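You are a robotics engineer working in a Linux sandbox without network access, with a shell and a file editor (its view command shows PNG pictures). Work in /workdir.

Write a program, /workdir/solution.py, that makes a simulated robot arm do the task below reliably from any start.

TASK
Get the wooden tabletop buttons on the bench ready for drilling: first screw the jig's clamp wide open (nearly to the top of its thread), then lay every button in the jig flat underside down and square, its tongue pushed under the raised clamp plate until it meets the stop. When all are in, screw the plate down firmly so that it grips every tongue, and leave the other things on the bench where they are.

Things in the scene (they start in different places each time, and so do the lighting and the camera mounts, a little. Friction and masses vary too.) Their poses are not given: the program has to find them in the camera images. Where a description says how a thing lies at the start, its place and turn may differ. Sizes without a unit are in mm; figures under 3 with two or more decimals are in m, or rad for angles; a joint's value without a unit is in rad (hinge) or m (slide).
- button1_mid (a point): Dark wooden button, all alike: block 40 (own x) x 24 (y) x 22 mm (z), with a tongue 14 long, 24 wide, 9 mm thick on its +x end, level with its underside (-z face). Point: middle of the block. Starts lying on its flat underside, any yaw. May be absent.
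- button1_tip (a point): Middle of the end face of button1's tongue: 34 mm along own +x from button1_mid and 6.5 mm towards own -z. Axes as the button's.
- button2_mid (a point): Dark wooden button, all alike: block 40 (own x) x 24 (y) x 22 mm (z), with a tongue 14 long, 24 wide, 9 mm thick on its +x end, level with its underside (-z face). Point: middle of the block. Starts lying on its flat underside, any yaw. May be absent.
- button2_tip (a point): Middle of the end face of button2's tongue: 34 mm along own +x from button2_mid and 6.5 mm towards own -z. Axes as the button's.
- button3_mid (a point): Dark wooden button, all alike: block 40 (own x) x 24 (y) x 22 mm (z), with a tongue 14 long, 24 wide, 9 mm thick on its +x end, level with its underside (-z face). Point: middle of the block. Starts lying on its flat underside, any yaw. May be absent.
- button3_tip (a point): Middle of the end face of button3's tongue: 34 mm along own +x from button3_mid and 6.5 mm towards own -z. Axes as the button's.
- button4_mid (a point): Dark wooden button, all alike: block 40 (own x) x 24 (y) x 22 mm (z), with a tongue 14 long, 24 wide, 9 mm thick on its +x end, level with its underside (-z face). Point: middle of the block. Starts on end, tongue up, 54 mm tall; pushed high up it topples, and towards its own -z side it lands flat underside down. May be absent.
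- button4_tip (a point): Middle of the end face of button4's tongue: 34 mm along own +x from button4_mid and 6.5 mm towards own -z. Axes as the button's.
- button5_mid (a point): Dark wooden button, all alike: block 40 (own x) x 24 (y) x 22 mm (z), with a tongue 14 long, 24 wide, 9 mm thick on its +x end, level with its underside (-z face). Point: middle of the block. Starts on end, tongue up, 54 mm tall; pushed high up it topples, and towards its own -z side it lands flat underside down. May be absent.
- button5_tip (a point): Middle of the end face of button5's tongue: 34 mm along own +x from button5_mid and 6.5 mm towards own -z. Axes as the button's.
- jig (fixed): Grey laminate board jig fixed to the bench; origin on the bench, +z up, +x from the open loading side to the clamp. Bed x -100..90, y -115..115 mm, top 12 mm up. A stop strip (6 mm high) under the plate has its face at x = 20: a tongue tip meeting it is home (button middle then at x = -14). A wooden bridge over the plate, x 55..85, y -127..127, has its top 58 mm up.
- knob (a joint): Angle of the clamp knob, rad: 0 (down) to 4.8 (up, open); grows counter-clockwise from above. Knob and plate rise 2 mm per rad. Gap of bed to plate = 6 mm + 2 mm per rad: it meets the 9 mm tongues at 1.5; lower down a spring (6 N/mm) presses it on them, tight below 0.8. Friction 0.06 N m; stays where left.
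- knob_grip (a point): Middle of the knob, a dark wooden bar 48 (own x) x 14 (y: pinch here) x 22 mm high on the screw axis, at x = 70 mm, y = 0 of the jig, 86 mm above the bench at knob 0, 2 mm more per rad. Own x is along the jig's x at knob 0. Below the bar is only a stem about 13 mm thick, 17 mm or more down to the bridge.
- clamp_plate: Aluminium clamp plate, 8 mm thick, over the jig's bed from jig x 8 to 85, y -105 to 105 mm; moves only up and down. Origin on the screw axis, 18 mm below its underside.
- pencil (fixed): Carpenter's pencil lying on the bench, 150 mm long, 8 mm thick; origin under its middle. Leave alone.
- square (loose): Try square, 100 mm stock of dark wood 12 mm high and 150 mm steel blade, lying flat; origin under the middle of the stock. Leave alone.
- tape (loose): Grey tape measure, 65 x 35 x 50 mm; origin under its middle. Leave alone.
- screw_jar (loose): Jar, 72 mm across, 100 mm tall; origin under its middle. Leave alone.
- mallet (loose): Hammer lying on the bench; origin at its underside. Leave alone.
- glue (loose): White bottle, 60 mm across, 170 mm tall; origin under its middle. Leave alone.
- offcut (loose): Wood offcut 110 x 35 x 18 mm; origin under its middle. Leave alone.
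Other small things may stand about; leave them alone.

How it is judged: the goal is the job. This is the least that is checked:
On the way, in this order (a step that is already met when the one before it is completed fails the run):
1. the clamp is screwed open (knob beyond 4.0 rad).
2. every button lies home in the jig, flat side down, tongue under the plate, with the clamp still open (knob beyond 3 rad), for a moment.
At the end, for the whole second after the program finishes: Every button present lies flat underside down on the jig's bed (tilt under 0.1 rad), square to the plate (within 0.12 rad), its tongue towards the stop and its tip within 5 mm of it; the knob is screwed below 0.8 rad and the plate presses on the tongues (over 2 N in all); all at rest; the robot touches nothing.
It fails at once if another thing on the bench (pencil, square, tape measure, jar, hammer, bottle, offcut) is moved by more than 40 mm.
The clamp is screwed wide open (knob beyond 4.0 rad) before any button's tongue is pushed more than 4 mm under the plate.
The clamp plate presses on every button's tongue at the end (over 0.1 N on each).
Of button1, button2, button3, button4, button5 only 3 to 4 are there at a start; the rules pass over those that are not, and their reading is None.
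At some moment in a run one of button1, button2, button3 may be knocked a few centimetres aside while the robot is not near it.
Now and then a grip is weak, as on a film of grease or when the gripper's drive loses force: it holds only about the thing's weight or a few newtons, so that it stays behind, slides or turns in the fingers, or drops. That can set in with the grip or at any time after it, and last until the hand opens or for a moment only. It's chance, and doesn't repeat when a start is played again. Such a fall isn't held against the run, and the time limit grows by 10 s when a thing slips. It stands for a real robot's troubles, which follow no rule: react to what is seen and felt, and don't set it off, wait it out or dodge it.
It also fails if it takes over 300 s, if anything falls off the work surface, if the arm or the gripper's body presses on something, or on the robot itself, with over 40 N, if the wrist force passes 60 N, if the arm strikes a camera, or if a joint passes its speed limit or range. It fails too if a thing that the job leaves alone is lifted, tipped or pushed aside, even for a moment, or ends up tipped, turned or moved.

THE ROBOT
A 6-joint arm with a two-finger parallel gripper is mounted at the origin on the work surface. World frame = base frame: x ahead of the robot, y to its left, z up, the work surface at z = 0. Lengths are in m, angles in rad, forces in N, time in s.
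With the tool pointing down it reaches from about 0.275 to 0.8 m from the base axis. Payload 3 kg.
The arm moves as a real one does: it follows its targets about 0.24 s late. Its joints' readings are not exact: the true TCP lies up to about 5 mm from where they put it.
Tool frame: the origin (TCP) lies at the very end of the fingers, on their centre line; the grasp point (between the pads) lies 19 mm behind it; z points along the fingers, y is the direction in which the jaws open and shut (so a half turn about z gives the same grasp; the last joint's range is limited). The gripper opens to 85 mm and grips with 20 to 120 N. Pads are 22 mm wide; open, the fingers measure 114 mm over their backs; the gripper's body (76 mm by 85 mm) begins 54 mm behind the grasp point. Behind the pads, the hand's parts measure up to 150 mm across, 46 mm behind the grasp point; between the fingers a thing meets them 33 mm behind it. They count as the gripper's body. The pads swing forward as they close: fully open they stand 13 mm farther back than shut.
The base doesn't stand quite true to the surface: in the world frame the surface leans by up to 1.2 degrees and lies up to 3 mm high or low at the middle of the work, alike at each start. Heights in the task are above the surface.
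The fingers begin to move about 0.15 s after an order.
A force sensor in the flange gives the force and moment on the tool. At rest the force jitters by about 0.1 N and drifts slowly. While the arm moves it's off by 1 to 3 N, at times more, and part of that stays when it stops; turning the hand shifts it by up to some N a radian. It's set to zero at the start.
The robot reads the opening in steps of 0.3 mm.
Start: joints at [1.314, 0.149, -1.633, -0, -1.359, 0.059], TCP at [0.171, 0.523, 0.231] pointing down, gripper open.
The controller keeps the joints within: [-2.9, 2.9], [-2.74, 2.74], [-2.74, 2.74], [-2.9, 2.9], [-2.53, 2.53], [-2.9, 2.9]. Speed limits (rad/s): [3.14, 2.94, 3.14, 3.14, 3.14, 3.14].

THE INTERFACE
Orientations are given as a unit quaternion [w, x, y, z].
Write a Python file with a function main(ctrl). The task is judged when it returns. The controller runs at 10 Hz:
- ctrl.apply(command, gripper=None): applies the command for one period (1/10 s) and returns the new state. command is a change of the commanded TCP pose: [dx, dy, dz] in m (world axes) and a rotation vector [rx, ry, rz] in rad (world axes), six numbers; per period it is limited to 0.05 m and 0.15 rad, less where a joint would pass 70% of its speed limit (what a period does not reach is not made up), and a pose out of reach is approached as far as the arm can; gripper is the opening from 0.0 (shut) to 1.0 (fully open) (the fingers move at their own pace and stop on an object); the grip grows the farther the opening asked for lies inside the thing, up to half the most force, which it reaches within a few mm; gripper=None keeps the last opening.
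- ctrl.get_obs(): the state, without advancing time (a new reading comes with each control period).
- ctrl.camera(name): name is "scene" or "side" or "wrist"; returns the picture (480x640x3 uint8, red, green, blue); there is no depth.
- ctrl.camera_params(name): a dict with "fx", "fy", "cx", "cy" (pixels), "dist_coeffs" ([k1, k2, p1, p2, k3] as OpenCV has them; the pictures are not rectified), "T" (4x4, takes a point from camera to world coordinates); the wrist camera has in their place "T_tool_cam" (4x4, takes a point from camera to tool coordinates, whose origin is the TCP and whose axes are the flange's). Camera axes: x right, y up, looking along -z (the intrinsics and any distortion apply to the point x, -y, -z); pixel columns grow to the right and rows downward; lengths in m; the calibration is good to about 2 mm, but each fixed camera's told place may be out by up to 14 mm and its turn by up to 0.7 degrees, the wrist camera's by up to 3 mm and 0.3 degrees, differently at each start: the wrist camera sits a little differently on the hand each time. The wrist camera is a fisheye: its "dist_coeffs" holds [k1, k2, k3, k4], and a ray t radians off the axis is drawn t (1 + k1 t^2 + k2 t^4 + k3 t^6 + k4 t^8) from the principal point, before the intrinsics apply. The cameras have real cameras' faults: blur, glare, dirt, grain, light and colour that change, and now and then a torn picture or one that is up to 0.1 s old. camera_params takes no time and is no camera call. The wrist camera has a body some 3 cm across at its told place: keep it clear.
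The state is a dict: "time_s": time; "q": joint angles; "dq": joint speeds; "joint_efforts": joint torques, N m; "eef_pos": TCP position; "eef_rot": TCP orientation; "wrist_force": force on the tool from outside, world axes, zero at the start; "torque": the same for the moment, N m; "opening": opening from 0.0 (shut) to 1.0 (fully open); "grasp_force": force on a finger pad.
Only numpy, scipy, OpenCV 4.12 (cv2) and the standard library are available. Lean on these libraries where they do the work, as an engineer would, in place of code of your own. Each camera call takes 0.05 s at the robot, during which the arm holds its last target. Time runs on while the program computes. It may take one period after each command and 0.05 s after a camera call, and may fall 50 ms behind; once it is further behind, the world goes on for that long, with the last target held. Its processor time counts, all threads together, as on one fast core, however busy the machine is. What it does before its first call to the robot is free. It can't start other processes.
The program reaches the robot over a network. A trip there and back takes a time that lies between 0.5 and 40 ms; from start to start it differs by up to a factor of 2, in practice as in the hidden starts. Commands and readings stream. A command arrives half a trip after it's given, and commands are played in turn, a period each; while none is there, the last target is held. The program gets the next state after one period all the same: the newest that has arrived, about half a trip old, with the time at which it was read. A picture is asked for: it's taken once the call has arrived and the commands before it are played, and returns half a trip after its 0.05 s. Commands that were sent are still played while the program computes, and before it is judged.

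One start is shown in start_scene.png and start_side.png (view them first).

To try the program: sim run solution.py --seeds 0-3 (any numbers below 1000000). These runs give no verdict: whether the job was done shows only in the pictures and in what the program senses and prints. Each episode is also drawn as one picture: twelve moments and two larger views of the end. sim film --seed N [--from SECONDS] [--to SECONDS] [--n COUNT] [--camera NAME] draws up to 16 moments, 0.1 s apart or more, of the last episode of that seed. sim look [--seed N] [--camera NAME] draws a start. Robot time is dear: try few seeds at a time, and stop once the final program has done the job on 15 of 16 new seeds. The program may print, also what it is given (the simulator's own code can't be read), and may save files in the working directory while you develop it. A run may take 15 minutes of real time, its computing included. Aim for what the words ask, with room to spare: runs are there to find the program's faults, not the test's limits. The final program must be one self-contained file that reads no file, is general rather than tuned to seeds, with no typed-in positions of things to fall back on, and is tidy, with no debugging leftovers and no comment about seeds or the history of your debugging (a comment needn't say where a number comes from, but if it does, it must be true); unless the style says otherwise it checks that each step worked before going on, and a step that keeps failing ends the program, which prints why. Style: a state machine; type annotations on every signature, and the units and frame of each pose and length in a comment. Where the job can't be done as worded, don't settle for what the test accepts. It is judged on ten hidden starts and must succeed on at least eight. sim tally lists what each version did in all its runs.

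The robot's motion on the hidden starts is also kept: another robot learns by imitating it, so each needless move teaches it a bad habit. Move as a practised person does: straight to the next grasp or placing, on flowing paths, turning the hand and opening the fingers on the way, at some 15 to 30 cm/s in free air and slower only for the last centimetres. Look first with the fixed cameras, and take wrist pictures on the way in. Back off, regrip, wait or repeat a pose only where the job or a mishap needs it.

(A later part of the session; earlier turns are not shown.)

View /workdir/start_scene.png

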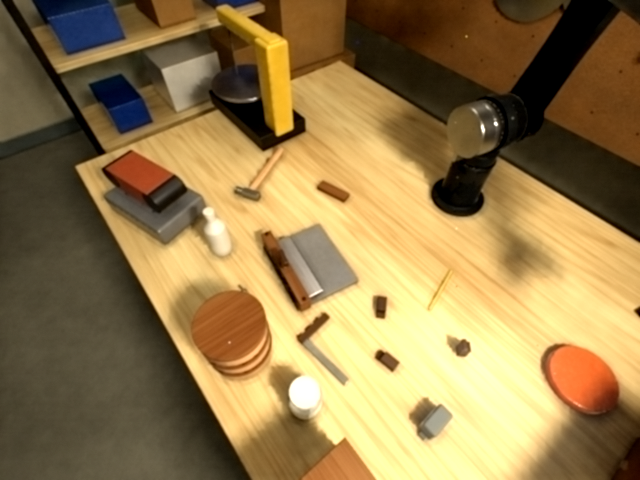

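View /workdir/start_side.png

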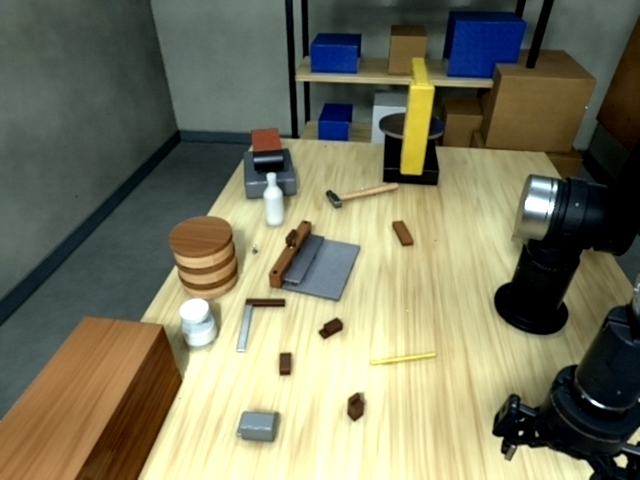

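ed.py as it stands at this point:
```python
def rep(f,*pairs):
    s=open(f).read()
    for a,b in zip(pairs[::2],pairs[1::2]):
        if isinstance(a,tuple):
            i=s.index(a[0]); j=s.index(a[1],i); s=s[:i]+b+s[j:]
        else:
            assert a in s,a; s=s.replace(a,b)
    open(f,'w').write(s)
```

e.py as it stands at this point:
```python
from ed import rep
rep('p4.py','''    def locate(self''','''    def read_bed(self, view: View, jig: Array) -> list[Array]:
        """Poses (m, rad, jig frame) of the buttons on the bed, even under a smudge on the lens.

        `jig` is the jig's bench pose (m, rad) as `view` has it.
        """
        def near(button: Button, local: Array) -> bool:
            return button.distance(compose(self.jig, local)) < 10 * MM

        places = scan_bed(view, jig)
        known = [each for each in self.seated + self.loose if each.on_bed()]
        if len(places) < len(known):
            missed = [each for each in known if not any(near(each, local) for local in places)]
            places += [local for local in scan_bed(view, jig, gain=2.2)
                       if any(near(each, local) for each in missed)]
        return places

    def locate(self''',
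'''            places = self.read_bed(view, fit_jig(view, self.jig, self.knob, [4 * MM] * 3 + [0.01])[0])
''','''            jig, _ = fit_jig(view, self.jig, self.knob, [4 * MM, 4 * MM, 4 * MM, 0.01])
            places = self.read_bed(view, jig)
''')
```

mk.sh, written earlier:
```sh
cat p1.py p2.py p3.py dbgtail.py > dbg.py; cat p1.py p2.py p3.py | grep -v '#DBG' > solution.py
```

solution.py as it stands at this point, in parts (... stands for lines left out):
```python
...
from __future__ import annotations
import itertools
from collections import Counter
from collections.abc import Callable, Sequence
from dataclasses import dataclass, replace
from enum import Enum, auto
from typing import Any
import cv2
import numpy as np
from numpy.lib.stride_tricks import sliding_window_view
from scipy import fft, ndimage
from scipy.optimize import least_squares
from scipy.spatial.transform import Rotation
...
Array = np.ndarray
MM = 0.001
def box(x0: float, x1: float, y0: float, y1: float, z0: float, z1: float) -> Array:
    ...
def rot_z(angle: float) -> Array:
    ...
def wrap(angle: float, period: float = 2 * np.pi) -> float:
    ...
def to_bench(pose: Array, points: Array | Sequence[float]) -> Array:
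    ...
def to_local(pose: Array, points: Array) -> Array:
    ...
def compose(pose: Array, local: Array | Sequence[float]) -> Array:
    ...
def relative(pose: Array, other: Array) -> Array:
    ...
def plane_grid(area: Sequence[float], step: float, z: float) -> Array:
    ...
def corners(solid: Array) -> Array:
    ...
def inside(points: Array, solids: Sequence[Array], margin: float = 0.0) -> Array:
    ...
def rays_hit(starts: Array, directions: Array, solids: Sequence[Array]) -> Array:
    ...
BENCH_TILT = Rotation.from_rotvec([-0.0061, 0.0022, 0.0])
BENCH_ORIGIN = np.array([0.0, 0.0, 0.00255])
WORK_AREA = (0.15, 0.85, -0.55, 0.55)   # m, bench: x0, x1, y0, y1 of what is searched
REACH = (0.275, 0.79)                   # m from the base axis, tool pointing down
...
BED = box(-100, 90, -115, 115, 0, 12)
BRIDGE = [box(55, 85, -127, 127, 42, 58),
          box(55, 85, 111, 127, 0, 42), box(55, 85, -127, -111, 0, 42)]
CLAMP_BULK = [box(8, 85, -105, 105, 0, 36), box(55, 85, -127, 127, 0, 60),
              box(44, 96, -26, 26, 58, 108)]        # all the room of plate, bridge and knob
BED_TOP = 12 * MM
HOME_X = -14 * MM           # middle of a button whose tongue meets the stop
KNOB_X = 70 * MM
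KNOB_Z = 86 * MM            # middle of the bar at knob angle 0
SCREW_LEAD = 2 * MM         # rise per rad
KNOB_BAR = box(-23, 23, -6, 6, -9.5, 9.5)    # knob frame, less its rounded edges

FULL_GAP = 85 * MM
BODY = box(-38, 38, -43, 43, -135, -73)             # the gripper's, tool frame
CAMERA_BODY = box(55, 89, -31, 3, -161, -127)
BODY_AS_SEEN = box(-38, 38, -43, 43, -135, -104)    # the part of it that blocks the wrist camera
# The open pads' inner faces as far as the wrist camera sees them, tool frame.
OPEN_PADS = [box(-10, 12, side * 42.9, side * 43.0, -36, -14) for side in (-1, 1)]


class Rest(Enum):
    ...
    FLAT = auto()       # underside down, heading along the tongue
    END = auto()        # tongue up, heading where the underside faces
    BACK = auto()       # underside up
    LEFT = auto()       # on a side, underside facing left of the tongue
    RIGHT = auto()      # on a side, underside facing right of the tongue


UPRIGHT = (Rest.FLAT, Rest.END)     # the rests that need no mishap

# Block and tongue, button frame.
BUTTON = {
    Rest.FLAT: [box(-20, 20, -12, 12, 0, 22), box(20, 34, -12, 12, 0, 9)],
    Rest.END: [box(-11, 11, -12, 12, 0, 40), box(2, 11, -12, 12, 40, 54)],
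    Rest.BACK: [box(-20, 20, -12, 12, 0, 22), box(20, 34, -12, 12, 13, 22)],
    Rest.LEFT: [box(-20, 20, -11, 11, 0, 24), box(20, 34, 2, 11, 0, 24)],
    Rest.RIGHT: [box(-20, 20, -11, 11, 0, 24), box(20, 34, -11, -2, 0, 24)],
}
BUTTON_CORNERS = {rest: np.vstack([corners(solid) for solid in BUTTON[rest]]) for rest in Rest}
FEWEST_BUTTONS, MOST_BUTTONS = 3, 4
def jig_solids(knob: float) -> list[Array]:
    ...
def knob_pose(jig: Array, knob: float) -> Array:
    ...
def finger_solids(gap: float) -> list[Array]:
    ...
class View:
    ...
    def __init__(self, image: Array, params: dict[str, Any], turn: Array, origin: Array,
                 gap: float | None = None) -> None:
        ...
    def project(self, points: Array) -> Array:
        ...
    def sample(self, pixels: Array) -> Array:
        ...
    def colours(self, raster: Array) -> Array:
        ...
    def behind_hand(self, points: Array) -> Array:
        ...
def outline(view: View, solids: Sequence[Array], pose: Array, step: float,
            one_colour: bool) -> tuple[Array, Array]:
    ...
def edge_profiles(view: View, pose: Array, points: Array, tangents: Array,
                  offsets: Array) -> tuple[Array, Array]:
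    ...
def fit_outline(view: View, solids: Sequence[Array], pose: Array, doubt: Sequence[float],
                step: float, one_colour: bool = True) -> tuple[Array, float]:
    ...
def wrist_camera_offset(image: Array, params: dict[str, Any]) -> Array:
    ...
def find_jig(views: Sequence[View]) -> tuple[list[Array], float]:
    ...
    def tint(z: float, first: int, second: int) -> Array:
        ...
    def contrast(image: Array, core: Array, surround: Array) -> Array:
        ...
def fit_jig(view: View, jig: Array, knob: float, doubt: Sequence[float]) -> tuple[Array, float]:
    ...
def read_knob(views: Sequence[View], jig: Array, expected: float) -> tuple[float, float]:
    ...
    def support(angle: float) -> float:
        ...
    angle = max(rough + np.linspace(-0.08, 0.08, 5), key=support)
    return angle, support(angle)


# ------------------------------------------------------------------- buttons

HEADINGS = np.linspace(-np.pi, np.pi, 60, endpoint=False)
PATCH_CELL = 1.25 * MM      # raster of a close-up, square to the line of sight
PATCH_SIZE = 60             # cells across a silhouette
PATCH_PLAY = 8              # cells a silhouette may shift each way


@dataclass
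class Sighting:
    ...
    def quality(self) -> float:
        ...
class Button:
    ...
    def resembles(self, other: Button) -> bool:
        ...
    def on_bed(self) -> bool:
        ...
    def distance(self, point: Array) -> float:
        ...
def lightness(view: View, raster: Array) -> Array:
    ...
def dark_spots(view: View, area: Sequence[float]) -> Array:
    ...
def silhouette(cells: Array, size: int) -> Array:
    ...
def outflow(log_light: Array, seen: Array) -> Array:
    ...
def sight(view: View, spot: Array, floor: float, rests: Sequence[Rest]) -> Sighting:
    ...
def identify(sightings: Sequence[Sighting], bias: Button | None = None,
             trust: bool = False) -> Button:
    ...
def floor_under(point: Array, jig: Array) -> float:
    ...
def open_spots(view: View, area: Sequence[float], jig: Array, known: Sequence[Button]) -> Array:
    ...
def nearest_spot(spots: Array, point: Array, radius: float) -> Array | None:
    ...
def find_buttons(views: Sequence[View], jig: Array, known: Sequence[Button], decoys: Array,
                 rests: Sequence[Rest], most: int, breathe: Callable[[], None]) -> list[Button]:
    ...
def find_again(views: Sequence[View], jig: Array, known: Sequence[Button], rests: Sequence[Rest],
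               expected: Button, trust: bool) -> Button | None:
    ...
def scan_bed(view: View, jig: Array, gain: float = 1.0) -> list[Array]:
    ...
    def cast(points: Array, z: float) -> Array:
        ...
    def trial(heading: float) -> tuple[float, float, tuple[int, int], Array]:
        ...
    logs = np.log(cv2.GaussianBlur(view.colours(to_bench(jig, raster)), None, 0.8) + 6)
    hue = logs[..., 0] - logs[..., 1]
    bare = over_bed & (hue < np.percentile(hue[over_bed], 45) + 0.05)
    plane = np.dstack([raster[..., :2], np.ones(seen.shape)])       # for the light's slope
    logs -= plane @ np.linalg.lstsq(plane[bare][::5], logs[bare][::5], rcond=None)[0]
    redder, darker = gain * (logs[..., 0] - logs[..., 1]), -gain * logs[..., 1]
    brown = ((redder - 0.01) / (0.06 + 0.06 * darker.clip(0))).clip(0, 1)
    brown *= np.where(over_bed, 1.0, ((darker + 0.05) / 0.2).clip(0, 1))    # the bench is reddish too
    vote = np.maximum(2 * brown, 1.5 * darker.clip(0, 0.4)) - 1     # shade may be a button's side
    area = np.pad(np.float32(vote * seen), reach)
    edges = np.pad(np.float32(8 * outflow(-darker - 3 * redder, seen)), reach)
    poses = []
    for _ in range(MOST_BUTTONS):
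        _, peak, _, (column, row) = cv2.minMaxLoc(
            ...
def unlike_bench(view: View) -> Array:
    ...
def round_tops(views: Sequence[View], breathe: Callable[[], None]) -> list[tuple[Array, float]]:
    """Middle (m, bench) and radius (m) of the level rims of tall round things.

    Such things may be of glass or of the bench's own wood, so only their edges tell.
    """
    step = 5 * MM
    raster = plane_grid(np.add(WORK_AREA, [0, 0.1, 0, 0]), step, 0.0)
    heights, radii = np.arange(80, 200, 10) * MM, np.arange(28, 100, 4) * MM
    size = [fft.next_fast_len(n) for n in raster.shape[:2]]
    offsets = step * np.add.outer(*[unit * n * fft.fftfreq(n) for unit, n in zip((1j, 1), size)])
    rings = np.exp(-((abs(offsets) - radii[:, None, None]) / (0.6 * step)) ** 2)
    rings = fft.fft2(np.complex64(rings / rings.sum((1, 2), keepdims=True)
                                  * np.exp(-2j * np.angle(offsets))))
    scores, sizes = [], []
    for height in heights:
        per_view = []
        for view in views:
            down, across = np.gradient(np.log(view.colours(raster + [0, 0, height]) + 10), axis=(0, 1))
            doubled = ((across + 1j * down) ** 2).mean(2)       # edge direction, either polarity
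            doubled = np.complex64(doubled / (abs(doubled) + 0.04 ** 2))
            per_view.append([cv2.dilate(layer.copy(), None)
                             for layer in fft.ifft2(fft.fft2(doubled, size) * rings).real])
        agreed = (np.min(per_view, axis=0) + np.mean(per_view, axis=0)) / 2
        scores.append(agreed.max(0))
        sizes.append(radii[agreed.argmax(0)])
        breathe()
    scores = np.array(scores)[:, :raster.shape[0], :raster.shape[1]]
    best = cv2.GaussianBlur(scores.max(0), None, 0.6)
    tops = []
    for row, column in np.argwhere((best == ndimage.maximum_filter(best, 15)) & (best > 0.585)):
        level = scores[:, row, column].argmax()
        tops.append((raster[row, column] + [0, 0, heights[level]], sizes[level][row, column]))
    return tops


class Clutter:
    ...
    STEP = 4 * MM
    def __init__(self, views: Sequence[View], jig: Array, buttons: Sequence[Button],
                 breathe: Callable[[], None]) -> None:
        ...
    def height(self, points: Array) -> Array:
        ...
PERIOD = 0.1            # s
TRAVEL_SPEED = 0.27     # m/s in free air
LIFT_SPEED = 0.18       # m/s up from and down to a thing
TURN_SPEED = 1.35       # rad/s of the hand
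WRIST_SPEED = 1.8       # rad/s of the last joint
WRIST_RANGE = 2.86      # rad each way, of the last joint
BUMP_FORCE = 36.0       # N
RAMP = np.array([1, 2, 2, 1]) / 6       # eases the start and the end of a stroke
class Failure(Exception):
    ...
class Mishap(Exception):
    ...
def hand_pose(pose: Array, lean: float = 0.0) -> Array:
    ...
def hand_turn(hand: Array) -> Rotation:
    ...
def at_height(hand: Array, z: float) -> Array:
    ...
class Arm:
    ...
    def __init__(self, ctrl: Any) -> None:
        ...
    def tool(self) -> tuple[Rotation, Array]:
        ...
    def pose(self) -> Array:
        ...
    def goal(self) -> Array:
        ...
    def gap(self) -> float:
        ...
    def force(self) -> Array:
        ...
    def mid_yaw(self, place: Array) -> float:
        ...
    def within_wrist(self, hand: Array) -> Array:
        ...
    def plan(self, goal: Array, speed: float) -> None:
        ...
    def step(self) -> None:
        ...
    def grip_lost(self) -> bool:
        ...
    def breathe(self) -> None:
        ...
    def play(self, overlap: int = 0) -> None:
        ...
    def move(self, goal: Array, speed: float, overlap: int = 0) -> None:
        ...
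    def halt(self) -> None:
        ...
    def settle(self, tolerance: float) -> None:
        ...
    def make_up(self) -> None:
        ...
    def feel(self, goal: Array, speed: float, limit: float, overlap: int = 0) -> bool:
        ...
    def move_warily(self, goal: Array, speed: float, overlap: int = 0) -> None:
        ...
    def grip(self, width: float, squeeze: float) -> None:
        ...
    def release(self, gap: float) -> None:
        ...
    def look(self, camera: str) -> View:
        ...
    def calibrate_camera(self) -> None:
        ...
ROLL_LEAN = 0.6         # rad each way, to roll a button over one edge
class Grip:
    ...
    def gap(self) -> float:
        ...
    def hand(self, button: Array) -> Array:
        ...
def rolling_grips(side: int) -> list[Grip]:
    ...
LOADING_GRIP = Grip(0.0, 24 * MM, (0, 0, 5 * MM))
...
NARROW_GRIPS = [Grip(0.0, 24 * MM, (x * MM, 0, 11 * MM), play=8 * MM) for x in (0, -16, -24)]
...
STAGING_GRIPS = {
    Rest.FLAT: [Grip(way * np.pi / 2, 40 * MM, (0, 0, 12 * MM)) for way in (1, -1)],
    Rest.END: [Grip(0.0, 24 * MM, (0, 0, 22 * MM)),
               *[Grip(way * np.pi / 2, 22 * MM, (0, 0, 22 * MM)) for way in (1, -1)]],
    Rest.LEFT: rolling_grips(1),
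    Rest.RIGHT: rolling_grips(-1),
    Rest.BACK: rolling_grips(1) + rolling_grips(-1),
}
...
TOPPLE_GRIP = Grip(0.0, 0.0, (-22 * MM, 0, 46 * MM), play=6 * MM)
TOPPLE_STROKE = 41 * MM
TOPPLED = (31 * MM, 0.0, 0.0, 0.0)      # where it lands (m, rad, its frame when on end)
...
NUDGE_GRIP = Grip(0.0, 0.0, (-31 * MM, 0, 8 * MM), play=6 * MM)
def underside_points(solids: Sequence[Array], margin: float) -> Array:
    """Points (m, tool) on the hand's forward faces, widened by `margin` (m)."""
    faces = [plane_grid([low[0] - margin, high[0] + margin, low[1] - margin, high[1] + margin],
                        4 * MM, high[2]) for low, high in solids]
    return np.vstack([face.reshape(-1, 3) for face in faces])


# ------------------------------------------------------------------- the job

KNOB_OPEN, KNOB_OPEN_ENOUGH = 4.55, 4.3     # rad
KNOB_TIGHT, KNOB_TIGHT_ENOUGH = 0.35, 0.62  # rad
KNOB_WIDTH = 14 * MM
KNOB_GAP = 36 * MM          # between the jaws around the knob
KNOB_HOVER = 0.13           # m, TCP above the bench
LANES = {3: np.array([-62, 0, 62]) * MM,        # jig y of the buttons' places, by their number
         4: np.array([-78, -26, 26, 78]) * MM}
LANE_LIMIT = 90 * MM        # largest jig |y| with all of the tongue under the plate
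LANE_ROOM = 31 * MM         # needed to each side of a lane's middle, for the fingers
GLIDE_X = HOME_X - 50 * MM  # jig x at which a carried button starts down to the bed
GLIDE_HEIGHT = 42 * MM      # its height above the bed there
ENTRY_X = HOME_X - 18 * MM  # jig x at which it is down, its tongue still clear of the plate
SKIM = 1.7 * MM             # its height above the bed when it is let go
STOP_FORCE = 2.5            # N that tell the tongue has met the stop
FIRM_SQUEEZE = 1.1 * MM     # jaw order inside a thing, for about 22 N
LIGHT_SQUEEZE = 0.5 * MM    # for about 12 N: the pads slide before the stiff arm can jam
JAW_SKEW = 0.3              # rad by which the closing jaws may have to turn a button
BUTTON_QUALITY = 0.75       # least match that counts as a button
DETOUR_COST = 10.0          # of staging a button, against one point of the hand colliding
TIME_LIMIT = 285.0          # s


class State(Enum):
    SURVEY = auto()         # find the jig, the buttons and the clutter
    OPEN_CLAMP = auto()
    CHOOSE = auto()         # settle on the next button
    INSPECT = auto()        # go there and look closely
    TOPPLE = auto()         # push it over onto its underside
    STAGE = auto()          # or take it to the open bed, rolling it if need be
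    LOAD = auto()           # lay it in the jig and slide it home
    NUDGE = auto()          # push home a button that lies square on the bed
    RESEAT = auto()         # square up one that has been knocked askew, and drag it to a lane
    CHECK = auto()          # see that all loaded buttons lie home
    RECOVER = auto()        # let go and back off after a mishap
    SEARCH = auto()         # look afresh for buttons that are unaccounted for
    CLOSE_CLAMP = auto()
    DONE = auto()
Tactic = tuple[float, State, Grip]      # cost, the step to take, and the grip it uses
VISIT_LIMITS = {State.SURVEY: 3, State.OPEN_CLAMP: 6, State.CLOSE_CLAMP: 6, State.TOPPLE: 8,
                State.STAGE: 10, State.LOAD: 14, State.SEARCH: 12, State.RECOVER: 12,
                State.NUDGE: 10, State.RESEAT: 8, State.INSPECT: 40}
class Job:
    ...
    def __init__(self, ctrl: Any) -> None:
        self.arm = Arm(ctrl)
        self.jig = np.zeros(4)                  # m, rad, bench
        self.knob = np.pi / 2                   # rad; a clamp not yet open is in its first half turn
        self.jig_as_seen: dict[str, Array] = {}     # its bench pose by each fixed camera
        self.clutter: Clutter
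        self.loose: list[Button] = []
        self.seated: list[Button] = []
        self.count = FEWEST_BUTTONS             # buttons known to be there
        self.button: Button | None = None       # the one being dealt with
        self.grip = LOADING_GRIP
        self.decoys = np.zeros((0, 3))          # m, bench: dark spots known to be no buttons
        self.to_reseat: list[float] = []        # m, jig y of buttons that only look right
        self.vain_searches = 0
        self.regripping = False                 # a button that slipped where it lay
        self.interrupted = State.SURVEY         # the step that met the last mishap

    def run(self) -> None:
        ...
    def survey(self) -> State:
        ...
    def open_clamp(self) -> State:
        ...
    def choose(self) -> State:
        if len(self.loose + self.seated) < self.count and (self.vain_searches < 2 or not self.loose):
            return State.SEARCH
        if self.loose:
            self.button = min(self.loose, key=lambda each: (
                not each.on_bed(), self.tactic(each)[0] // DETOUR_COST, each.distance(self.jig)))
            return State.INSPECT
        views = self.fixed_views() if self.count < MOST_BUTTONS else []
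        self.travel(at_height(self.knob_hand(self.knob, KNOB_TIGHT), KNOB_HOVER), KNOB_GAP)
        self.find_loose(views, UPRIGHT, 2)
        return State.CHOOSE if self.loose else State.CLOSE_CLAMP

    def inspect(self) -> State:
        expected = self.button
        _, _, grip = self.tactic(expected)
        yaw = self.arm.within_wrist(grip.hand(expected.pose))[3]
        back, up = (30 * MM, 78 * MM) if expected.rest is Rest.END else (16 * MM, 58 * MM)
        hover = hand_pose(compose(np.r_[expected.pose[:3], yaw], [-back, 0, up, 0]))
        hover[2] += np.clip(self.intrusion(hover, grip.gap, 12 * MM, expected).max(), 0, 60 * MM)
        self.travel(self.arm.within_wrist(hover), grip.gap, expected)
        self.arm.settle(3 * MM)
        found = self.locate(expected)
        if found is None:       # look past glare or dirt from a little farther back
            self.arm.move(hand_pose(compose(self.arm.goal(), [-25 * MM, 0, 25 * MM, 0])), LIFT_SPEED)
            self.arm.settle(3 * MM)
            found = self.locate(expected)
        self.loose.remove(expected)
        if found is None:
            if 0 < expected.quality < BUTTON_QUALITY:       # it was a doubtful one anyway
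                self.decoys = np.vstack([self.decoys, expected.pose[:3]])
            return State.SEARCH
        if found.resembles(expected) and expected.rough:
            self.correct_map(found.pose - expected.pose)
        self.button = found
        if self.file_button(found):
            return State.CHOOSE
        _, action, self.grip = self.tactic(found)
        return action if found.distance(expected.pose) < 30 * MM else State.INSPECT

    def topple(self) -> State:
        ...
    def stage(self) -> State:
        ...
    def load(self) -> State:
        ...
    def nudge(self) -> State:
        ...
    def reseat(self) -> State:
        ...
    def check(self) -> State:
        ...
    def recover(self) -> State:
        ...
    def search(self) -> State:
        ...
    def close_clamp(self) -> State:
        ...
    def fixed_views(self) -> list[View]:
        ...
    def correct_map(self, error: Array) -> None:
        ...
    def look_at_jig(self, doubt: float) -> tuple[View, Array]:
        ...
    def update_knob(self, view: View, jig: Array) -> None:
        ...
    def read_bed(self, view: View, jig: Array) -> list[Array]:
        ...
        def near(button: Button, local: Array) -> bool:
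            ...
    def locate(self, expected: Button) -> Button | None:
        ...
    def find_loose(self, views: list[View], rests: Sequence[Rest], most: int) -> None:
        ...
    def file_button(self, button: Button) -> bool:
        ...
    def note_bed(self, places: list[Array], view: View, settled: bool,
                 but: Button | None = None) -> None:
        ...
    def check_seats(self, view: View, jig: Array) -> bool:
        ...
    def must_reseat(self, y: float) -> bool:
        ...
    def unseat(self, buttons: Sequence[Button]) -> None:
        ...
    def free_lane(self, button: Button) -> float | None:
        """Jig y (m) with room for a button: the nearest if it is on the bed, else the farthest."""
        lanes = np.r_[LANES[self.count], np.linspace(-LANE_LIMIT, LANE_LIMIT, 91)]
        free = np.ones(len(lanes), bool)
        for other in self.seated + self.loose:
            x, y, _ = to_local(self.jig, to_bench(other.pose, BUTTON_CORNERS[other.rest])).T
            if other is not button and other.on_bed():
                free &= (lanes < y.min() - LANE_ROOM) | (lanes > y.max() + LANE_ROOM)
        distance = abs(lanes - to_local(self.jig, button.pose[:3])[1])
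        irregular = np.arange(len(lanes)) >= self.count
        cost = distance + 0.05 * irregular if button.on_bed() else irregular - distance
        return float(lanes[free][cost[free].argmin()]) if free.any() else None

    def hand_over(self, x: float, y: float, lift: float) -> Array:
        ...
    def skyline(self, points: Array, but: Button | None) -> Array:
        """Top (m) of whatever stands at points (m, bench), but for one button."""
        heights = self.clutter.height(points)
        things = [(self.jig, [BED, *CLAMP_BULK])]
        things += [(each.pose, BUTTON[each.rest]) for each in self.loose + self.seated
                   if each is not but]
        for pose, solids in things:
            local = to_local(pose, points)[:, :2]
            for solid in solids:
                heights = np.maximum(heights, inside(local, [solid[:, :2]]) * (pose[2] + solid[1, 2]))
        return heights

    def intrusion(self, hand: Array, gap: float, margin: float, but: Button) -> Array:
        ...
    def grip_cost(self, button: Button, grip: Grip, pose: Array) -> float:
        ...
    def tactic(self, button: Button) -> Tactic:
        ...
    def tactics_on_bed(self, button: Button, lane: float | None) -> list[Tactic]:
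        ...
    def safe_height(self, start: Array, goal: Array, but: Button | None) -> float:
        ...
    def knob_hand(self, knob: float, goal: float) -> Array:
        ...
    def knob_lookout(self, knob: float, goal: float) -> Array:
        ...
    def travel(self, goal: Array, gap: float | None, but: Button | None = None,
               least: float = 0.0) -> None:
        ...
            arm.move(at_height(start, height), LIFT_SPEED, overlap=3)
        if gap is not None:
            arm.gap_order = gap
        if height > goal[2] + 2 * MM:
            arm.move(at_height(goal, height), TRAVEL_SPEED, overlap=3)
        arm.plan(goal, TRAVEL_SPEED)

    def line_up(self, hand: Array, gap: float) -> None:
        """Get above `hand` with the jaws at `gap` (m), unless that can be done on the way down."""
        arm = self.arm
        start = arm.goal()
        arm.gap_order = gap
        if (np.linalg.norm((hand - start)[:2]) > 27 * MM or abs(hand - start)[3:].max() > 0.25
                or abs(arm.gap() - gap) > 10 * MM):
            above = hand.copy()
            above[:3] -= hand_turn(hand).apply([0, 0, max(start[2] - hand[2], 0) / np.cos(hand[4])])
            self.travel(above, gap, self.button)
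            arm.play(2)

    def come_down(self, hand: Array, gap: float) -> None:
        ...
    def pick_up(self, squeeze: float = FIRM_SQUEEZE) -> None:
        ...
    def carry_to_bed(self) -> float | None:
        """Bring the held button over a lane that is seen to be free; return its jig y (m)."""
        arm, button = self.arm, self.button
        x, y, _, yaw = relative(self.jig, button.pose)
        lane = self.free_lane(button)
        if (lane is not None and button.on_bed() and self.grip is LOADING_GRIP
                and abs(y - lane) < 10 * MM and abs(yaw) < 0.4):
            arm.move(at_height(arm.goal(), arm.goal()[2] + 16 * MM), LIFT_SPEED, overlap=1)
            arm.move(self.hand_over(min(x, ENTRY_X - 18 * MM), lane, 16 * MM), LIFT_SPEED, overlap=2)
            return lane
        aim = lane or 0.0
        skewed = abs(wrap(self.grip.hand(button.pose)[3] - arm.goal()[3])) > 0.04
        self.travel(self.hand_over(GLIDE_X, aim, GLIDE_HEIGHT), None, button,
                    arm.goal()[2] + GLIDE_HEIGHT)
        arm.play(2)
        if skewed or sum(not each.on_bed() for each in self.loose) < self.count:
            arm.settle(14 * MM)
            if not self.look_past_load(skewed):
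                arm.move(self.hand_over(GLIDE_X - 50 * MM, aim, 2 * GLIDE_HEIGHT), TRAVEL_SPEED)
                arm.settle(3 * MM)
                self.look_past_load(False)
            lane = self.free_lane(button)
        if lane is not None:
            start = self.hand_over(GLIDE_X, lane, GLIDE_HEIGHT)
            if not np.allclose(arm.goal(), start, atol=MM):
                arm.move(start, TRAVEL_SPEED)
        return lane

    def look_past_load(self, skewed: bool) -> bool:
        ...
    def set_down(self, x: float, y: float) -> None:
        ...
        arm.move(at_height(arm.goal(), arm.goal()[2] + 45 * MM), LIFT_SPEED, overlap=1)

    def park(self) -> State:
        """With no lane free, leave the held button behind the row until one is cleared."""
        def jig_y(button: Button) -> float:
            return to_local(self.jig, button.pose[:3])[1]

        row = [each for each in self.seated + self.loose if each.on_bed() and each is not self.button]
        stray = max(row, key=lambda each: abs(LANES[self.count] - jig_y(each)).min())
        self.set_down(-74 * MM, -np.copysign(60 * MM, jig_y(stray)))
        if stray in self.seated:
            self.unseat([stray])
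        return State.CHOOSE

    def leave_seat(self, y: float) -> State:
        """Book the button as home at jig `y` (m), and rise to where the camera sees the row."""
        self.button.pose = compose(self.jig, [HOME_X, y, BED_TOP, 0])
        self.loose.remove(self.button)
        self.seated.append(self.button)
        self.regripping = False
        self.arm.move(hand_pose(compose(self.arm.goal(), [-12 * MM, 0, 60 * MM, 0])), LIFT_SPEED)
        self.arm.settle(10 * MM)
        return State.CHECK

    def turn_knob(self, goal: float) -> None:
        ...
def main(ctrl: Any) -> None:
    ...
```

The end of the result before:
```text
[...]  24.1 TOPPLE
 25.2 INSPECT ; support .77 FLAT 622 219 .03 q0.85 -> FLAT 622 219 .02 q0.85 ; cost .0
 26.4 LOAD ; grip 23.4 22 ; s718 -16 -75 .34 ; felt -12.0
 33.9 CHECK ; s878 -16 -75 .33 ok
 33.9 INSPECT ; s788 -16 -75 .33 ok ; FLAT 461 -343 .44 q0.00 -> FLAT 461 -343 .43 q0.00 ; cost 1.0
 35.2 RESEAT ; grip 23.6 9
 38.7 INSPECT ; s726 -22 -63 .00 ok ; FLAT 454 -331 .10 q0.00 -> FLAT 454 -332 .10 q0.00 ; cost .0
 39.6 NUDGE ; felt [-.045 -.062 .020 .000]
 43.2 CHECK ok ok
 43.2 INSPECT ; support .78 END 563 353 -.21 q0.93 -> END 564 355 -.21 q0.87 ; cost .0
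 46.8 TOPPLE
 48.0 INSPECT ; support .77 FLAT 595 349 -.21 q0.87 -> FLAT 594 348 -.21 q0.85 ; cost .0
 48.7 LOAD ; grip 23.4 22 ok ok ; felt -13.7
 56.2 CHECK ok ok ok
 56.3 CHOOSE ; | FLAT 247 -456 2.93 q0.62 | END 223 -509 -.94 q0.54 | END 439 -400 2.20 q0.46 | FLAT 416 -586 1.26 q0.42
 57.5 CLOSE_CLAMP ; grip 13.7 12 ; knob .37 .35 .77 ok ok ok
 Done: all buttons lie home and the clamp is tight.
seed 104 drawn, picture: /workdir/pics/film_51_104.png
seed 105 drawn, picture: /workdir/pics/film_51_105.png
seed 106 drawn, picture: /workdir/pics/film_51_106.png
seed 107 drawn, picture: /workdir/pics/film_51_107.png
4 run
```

```bash
cd /workdir && python3 -c "
import cv2,numpy as np,glob
f=[glob.glob('pics/film_*_%d.png'%s)[-1] for s in range(101,108)]
a=[cv2.resize(cv2.imread(x)[675:],None,fx=.8,fy=.8) for x in f]; a.append(a[0]*0)
cv2.imwrite('pics/a.png',np.vstack([np.hstack(a[i:i+2]) for i in range(0,8,2)]))"; ls d | head -80; cat dev.py
```

View /workdir/pics/a.png

```text
cache.pkl
e1_876924.pkl
e1_883035.pkl
e1_893599.pkl
r0.pkl
r0a.pkl
r1.pkl
r10.pkl
r100.pkl
r101.pkl
r102.pkl
r103.pkl
r104.pkl
r105.pkl
r106.pkl
r107.pkl
r11.pkl
r1a.pkl
r1b.pkl
r2.pkl
r3.pkl
r4.pkl
r5.pkl
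r6.pkl
r6a.pkl
r7.pkl
r7a.pkl
r8.pkl
r9.pkl
r9a.pkl
s0.pkl
s1.pkl
s10.pkl
s11.pkl
s2.pkl
s3.pkl
s4.pkl
s5.pkl
s6.pkl
s7.pkl
s8.pkl
s9.pkl
import pickle,glob,time,cv2,numpy as np
from base import draw
np.set_printoptions(precision=4,suppress=True,linewidth=200)
def mk(S):
    Bi=S.BENCH_TILT.inv()
    def fv(im,p): return S.View(im,p,Bi.as_matrix(),Bi.apply(-S.BENCH_ORIGIN))
    def wv(im,p,o,off=np.zeros(3)):
        R=(Bi*S.Rotation.from_quat(o['eef_rot'],scalar_first=True)).as_matrix()
        return S.View(im,p,R,Bi.apply(o['eef_pos']-S.BENCH_ORIGIN)+R@off,o['opening']*.085)
    return fv,wv
def shots(S,seed):
    o=[]
    for t,c,d in pickle.load(open('d/r%s.pkl'%seed,'rb'))[1]:
        v=S.View.__new__(S.View); v.__dict__.update(d); v.image=v.image.astype('f4'); o.append((t,c,v))
    return o
```

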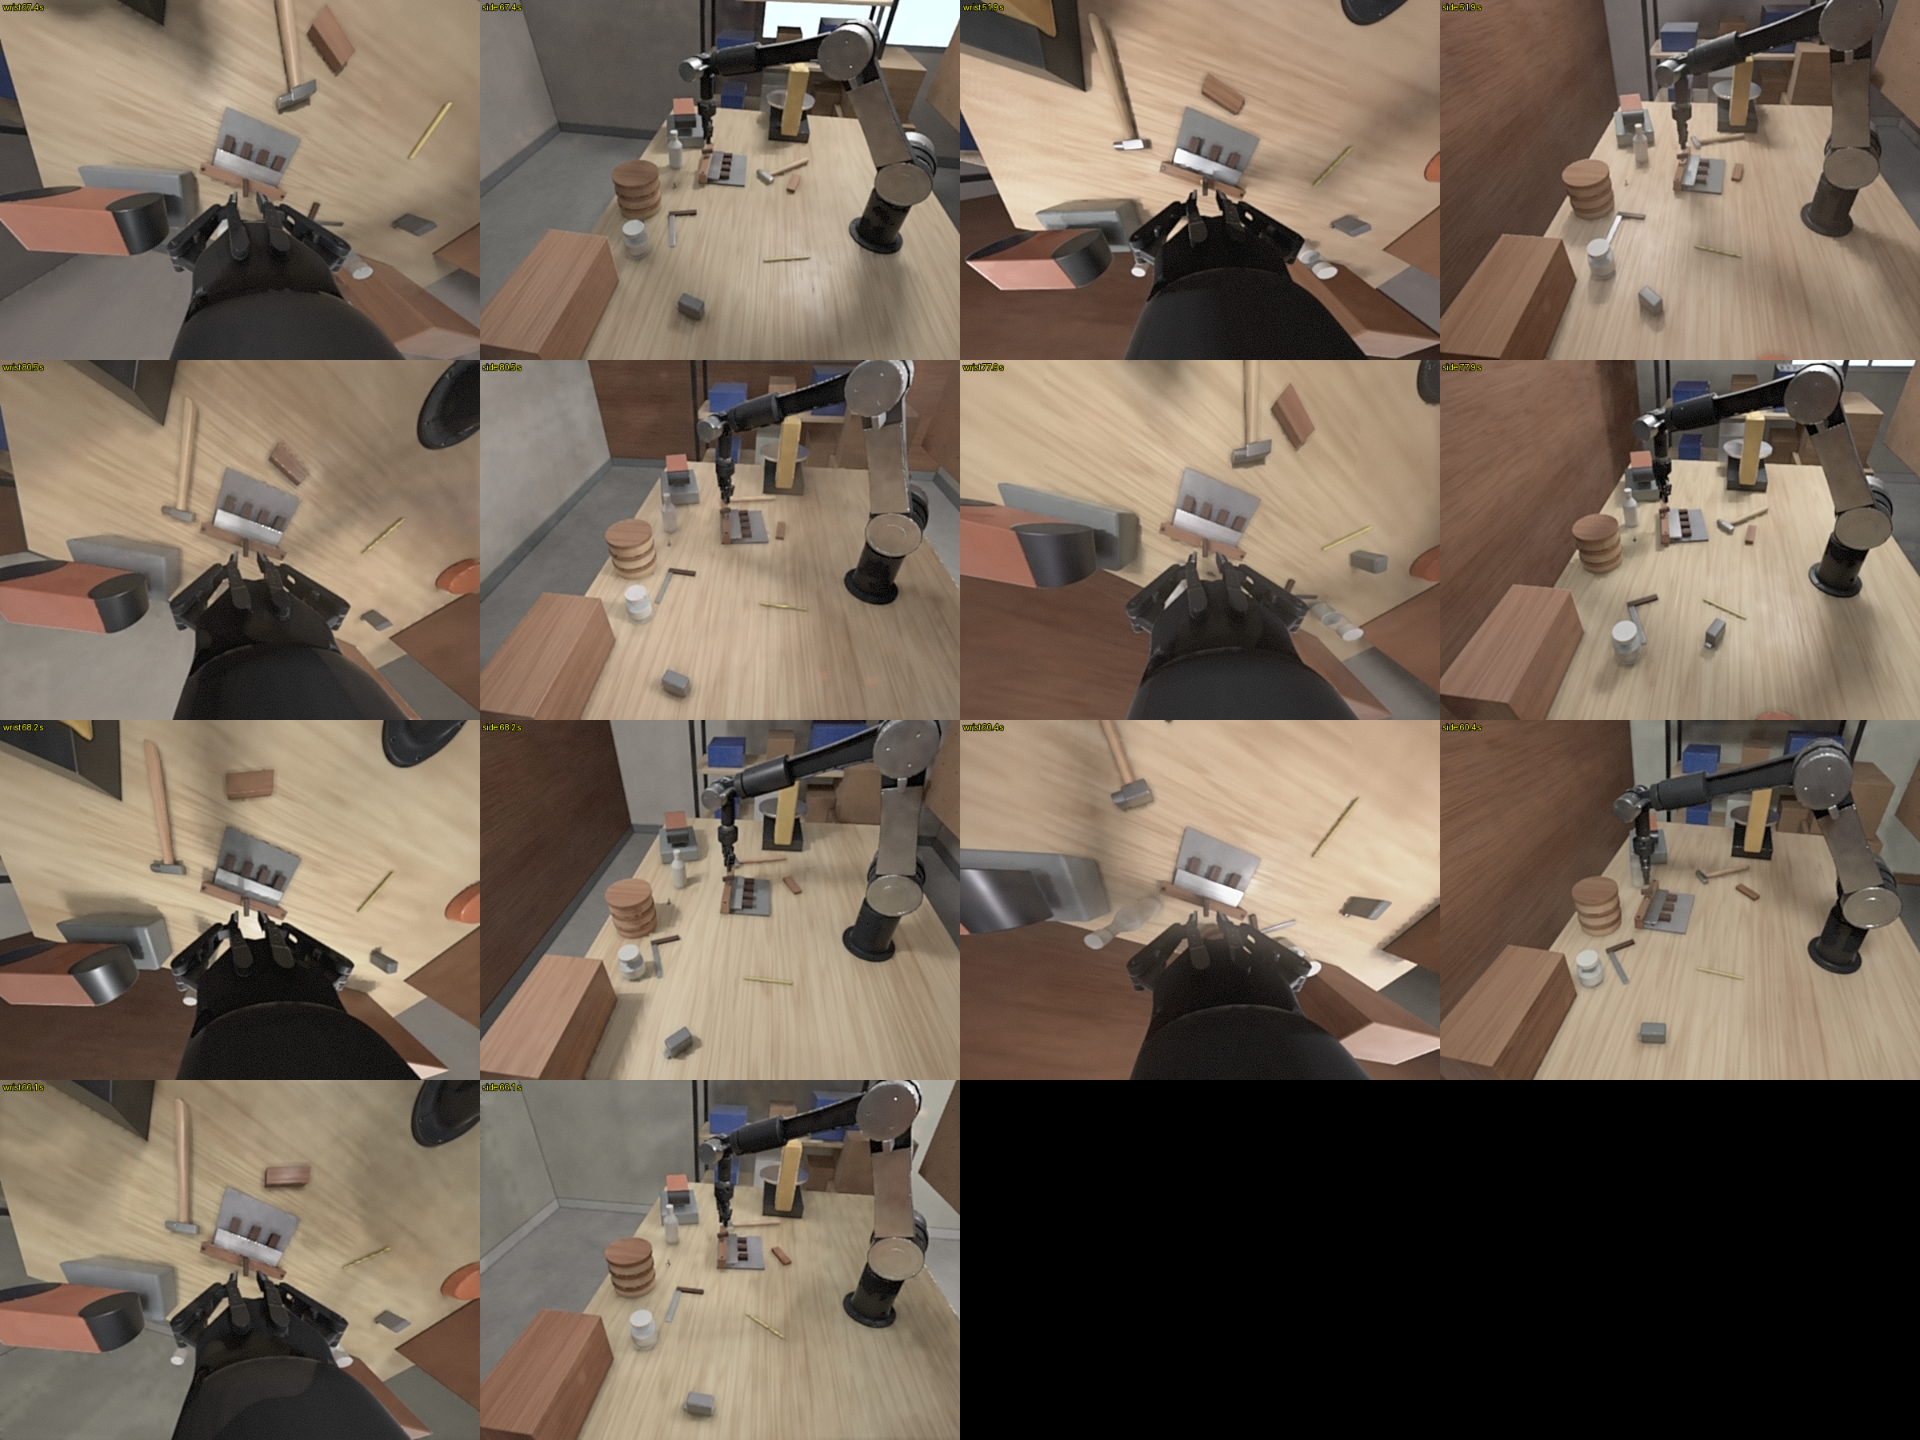

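```bash
cd /workdir && python3 - <<'E'
import ast,re,collections
s=open('solution.py').read(); t=ast.parse(s)
w=collections.Counter(re.findall(r'\w+',s))
names=set()
for n in ast.walk(t):
    if isinstance(n,ast.FunctionDef):
        names.add(n.name)
        if n.returns is None or any(a.annotation is None and a.arg!='self' for a in n.args.args): print('annot',n.name)
        st={x.id for x in ast.walk(n) if isinstance(x,ast.Name) and isinstance(x.ctx,ast.Store)}|{a.arg for a in n.args.args}
        ld={x.id for x in ast.walk(n) if isinstance(x,ast.Name) and isinstance(x.ctx,ast.Load)}
        if st-ld-{'_','self'}: print('unused',n.name,st-ld)
    if isinstance(n,ast.Name): names.add(n.id)
    if isinstance(n,ast.alias): names.add(n.asname or n.name)
print([n for n in names if w[n]==1])
print([(i+1,len(l)) for i,l in enumerate(s.split('\n')) if len(l)>100])
print(re.findall(r'.*(?:print|seed|DBG|LOG|open\().*',s))
E
grep -n -B3 '^# -----' solution.py | cat -A | cut -c1-70 | head -60
```

```text
unused free_lane {'x', '_'}
['stage', 'topple', 'property', 'choose', 'nudge', 'reseat', 'recover', 'getattr', 'open_clamp', 'set', 'annotations', 'close_clamp', 'inspect', 'main']
[(614, 102), (679, 103), (1045, 101), (1114, 101), (1136, 101), (1435, 102), (1570, 101), (1630, 102)]
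['                print(f"{state.name}: {mishap}")', '            print("The knob sprang back: a tongue must be lying high.")', '            print("A loaded button does not lie home.")', '        print("Done: all buttons lie home and the clamp is tight.")', '        print(f"Stopped: {failure}.")']
30-MM = 0.001$
31-$
32-$
33:# -----------------------------------------------------------------
--$
93-    return hit$
94-$
95-$
96:# -----------------------------------------------------------------
--$
167-    return solids$
168-$
169-$
170:# ----------------------------------------------------------------
--$
214-                        self.hand)$
215-$
216-$
217:# ----------------------------------------------------------- outl
--$
297-    return -pose[:3] if support > 0.4 else np.zeros(3)$
298-$
299-$
300:# -------------------------------------------------------------- j
--$
364-    return angle, support(angle)$
365-$
366-$
367:# ----------------------------------------------------------------
--$
639-    return poses$
640-$
641-$
642:# ----------------------------------------------------------------
--$
729-        return ndimage.map_coordinates(self.heights, cells.T[::-1]
730-$
731-$
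732:# ----------------------------------------------------------------
--$
931-                                                 self.ctrl.camera_
932-$
933-$
934:# ----------------------------------------------------------------
--$
989-    return np.vstack([face.reshape(-1, 3) for face in faces])$
990-$
991-$
992:# ----------------------------------------------------------------
```

```bash
cd /workdir && cat > e.py <<'E'
from ed import rep
rep('p2.py','.clip(0, 1))    # the bench is reddish too','.clip(0, 1))    # the bench is red too',
'''            down, across = np.gradient(np.log(view.colours(raster + [0, 0, height]) + 10), axis=(0, 1))
''','''            logs = np.log(view.colours(raster + [0, 0, height]) + 10)
            down, across = np.gradient(logs, axis=(0, 1))
''','# raster of a close-up','# m, raster of a close-up')
rep('p1.py','FULL_GAP = 85 * MM\n','# The hand, m.\nFULL_GAP = 85 * MM\n','# Block and tongue, button frame.','# Block and tongue (m, button frame).')
rep('p4.py','# rad; a clamp not yet open is in its first half turn','# rad; taken to start in its first half turn',
'''        if len(self.loose + self.seated) < self.count and (self.vain_searches < 2 or not self.loose):
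''','''        missing = len(self.loose + self.seated) < self.count
        if missing and (self.vain_searches < 2 or not self.loose):
''',
'''            self.arm.move(hand_pose(compose(self.arm.goal(), [-25 * MM, 0, 25 * MM, 0])), LIFT_SPEED)
''','''            self.draw_back(25 * MM, 25 * MM)
''',
'''        self.arm.move(hand_pose(compose(self.arm.goal(), [-12 * MM, 0, 60 * MM, 0])), LIFT_SPEED)
''','''        self.draw_back(12 * MM, 60 * MM)
''',
'''    def line_up(self''','''    def draw_back(self, back: float, up: float) -> None:
        """Move the upright hand `back` (m) against its heading, and `up` (m)."""
        self.arm.move(hand_pose(compose(self.arm.goal(), [-back, 0, up, 0])), LIFT_SPEED)

    def line_up(self''',
'''                heights = np.maximum(heights, inside(local, [solid[:, :2]]) * (pose[2] + solid[1, 2]))
''','''                top = pose[2] + solid[1, 2]
                heights = np.maximum(heights, top * inside(local, [solid[:, :2]]))
''',
'''            arm.move(self.hand_over(min(x, ENTRY_X - 18 * MM), lane, 16 * MM), LIFT_SPEED, overlap=2)
''','''            start = self.hand_over(min(x, ENTRY_X - 18 * MM), lane, 16 * MM)
            arm.move(start, LIFT_SPEED, overlap=2)
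''',
'''        row = [each for each in self.seated + self.loose if each.on_bed() and each is not self.button]
''','''        row = [each for each in self.seated + self.loose
               if each.on_bed() and each is not self.button]
''',
'x, y, _ = to_local(self.jig, to_bench(other.pose, BUTTON_CORNERS[other.rest])).T','y = to_local(self.jig, to_bench(other.pose, BUTTON_CORNERS[other.rest]))[:, 1]',
'A loaded button does not lie home.','A loaded button is not seen to lie home.',
'# between the jaws around','# m between the jaws around','# jig y of the buttons\' places','# m, jig y of the buttons\' places','# largest jig |y|','# m, largest jig |y|',
'# jig x at which a carried','# m, jig x at which a carried','# its height above the bed there','# m, its height above the bed there','# jig x at which it is down','# m, jig x at which it is down',
'# its height above the bed when','# m, its height above the bed when','# jaw order inside','# m, jaw order inside','# for about 12 N','# m, for about 12 N')
E
python3 e.py; sh mk.sh; awk 'length>100' solution.py; sim run solution.py --seeds 200-203
cat > ends.py <<'E'
import cv2,numpy as np,glob,sys,os
f=[max(glob.glob('pics/film_*_%d.png'%s),key=os.path.getmtime) for s in range(int(sys.argv[1]),int(sys.argv[2])+1)]
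a=[]
for x in f:
    im=cv2.imread(x)[675:]; a.append(np.hstack([cv2.resize(im[90:290,220:380],(360,450),interpolation=cv2.INTER_CUBIC),im[:,600:]]))
cv2.imwrite('pics/a.png',np.vstack([np.hstack(a[i:i+2]) for i in range(0,len(a),2)]))
E
python3 ends.py 200 203
```

View /workdir/pics/a.png

```text
seed 200: ran (48.88 s, 1.13 s of it while the program computed)
  peaks (forces smoothed over 0.04 s; joint_speed as a share of its limit): {'wrist_N': 24.98, 'joint_speed': 0.52}
  printed:
    Done: all buttons lie home and the clamp is tight.
seed 201: ran (55.15 s, 1.23 s of it while the program computed)
  peaks (forces smoothed over 0.04 s; joint_speed as a share of its limit): {'wrist_N': 20.4, 'joint_speed': 0.54}
  printed:
    Done: all buttons lie home and the clamp is tight.
seed 202: ran (73.1 s, 2.19 s of it while the program computed)
  peaks (forces smoothed over 0.04 s; joint_speed as a share of its limit): {'wrist_N': 19.63, 'joint_speed': 0.58}
  printed:
    Done: all buttons lie home and the clamp is tight.
seed 203: ran (51.73 s, 1.73 s of it while the program computed)
  peaks (forces smoothed over 0.04 s; joint_speed as a share of its limit): {'wrist_N': 23.33, 'joint_speed': 0.43}
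  printed:
    Done: all buttons lie home and the clamp is tight.
seed 200 drawn, picture: /workdir/pics/film_55_200.png
seed 201 drawn, picture: /workdir/pics/film_55_201.png
seed 202 drawn, picture: /workdir/pics/film_55_202.png
seed 203 drawn, picture: /workdir/pics/film_55_203.png
4 run
```

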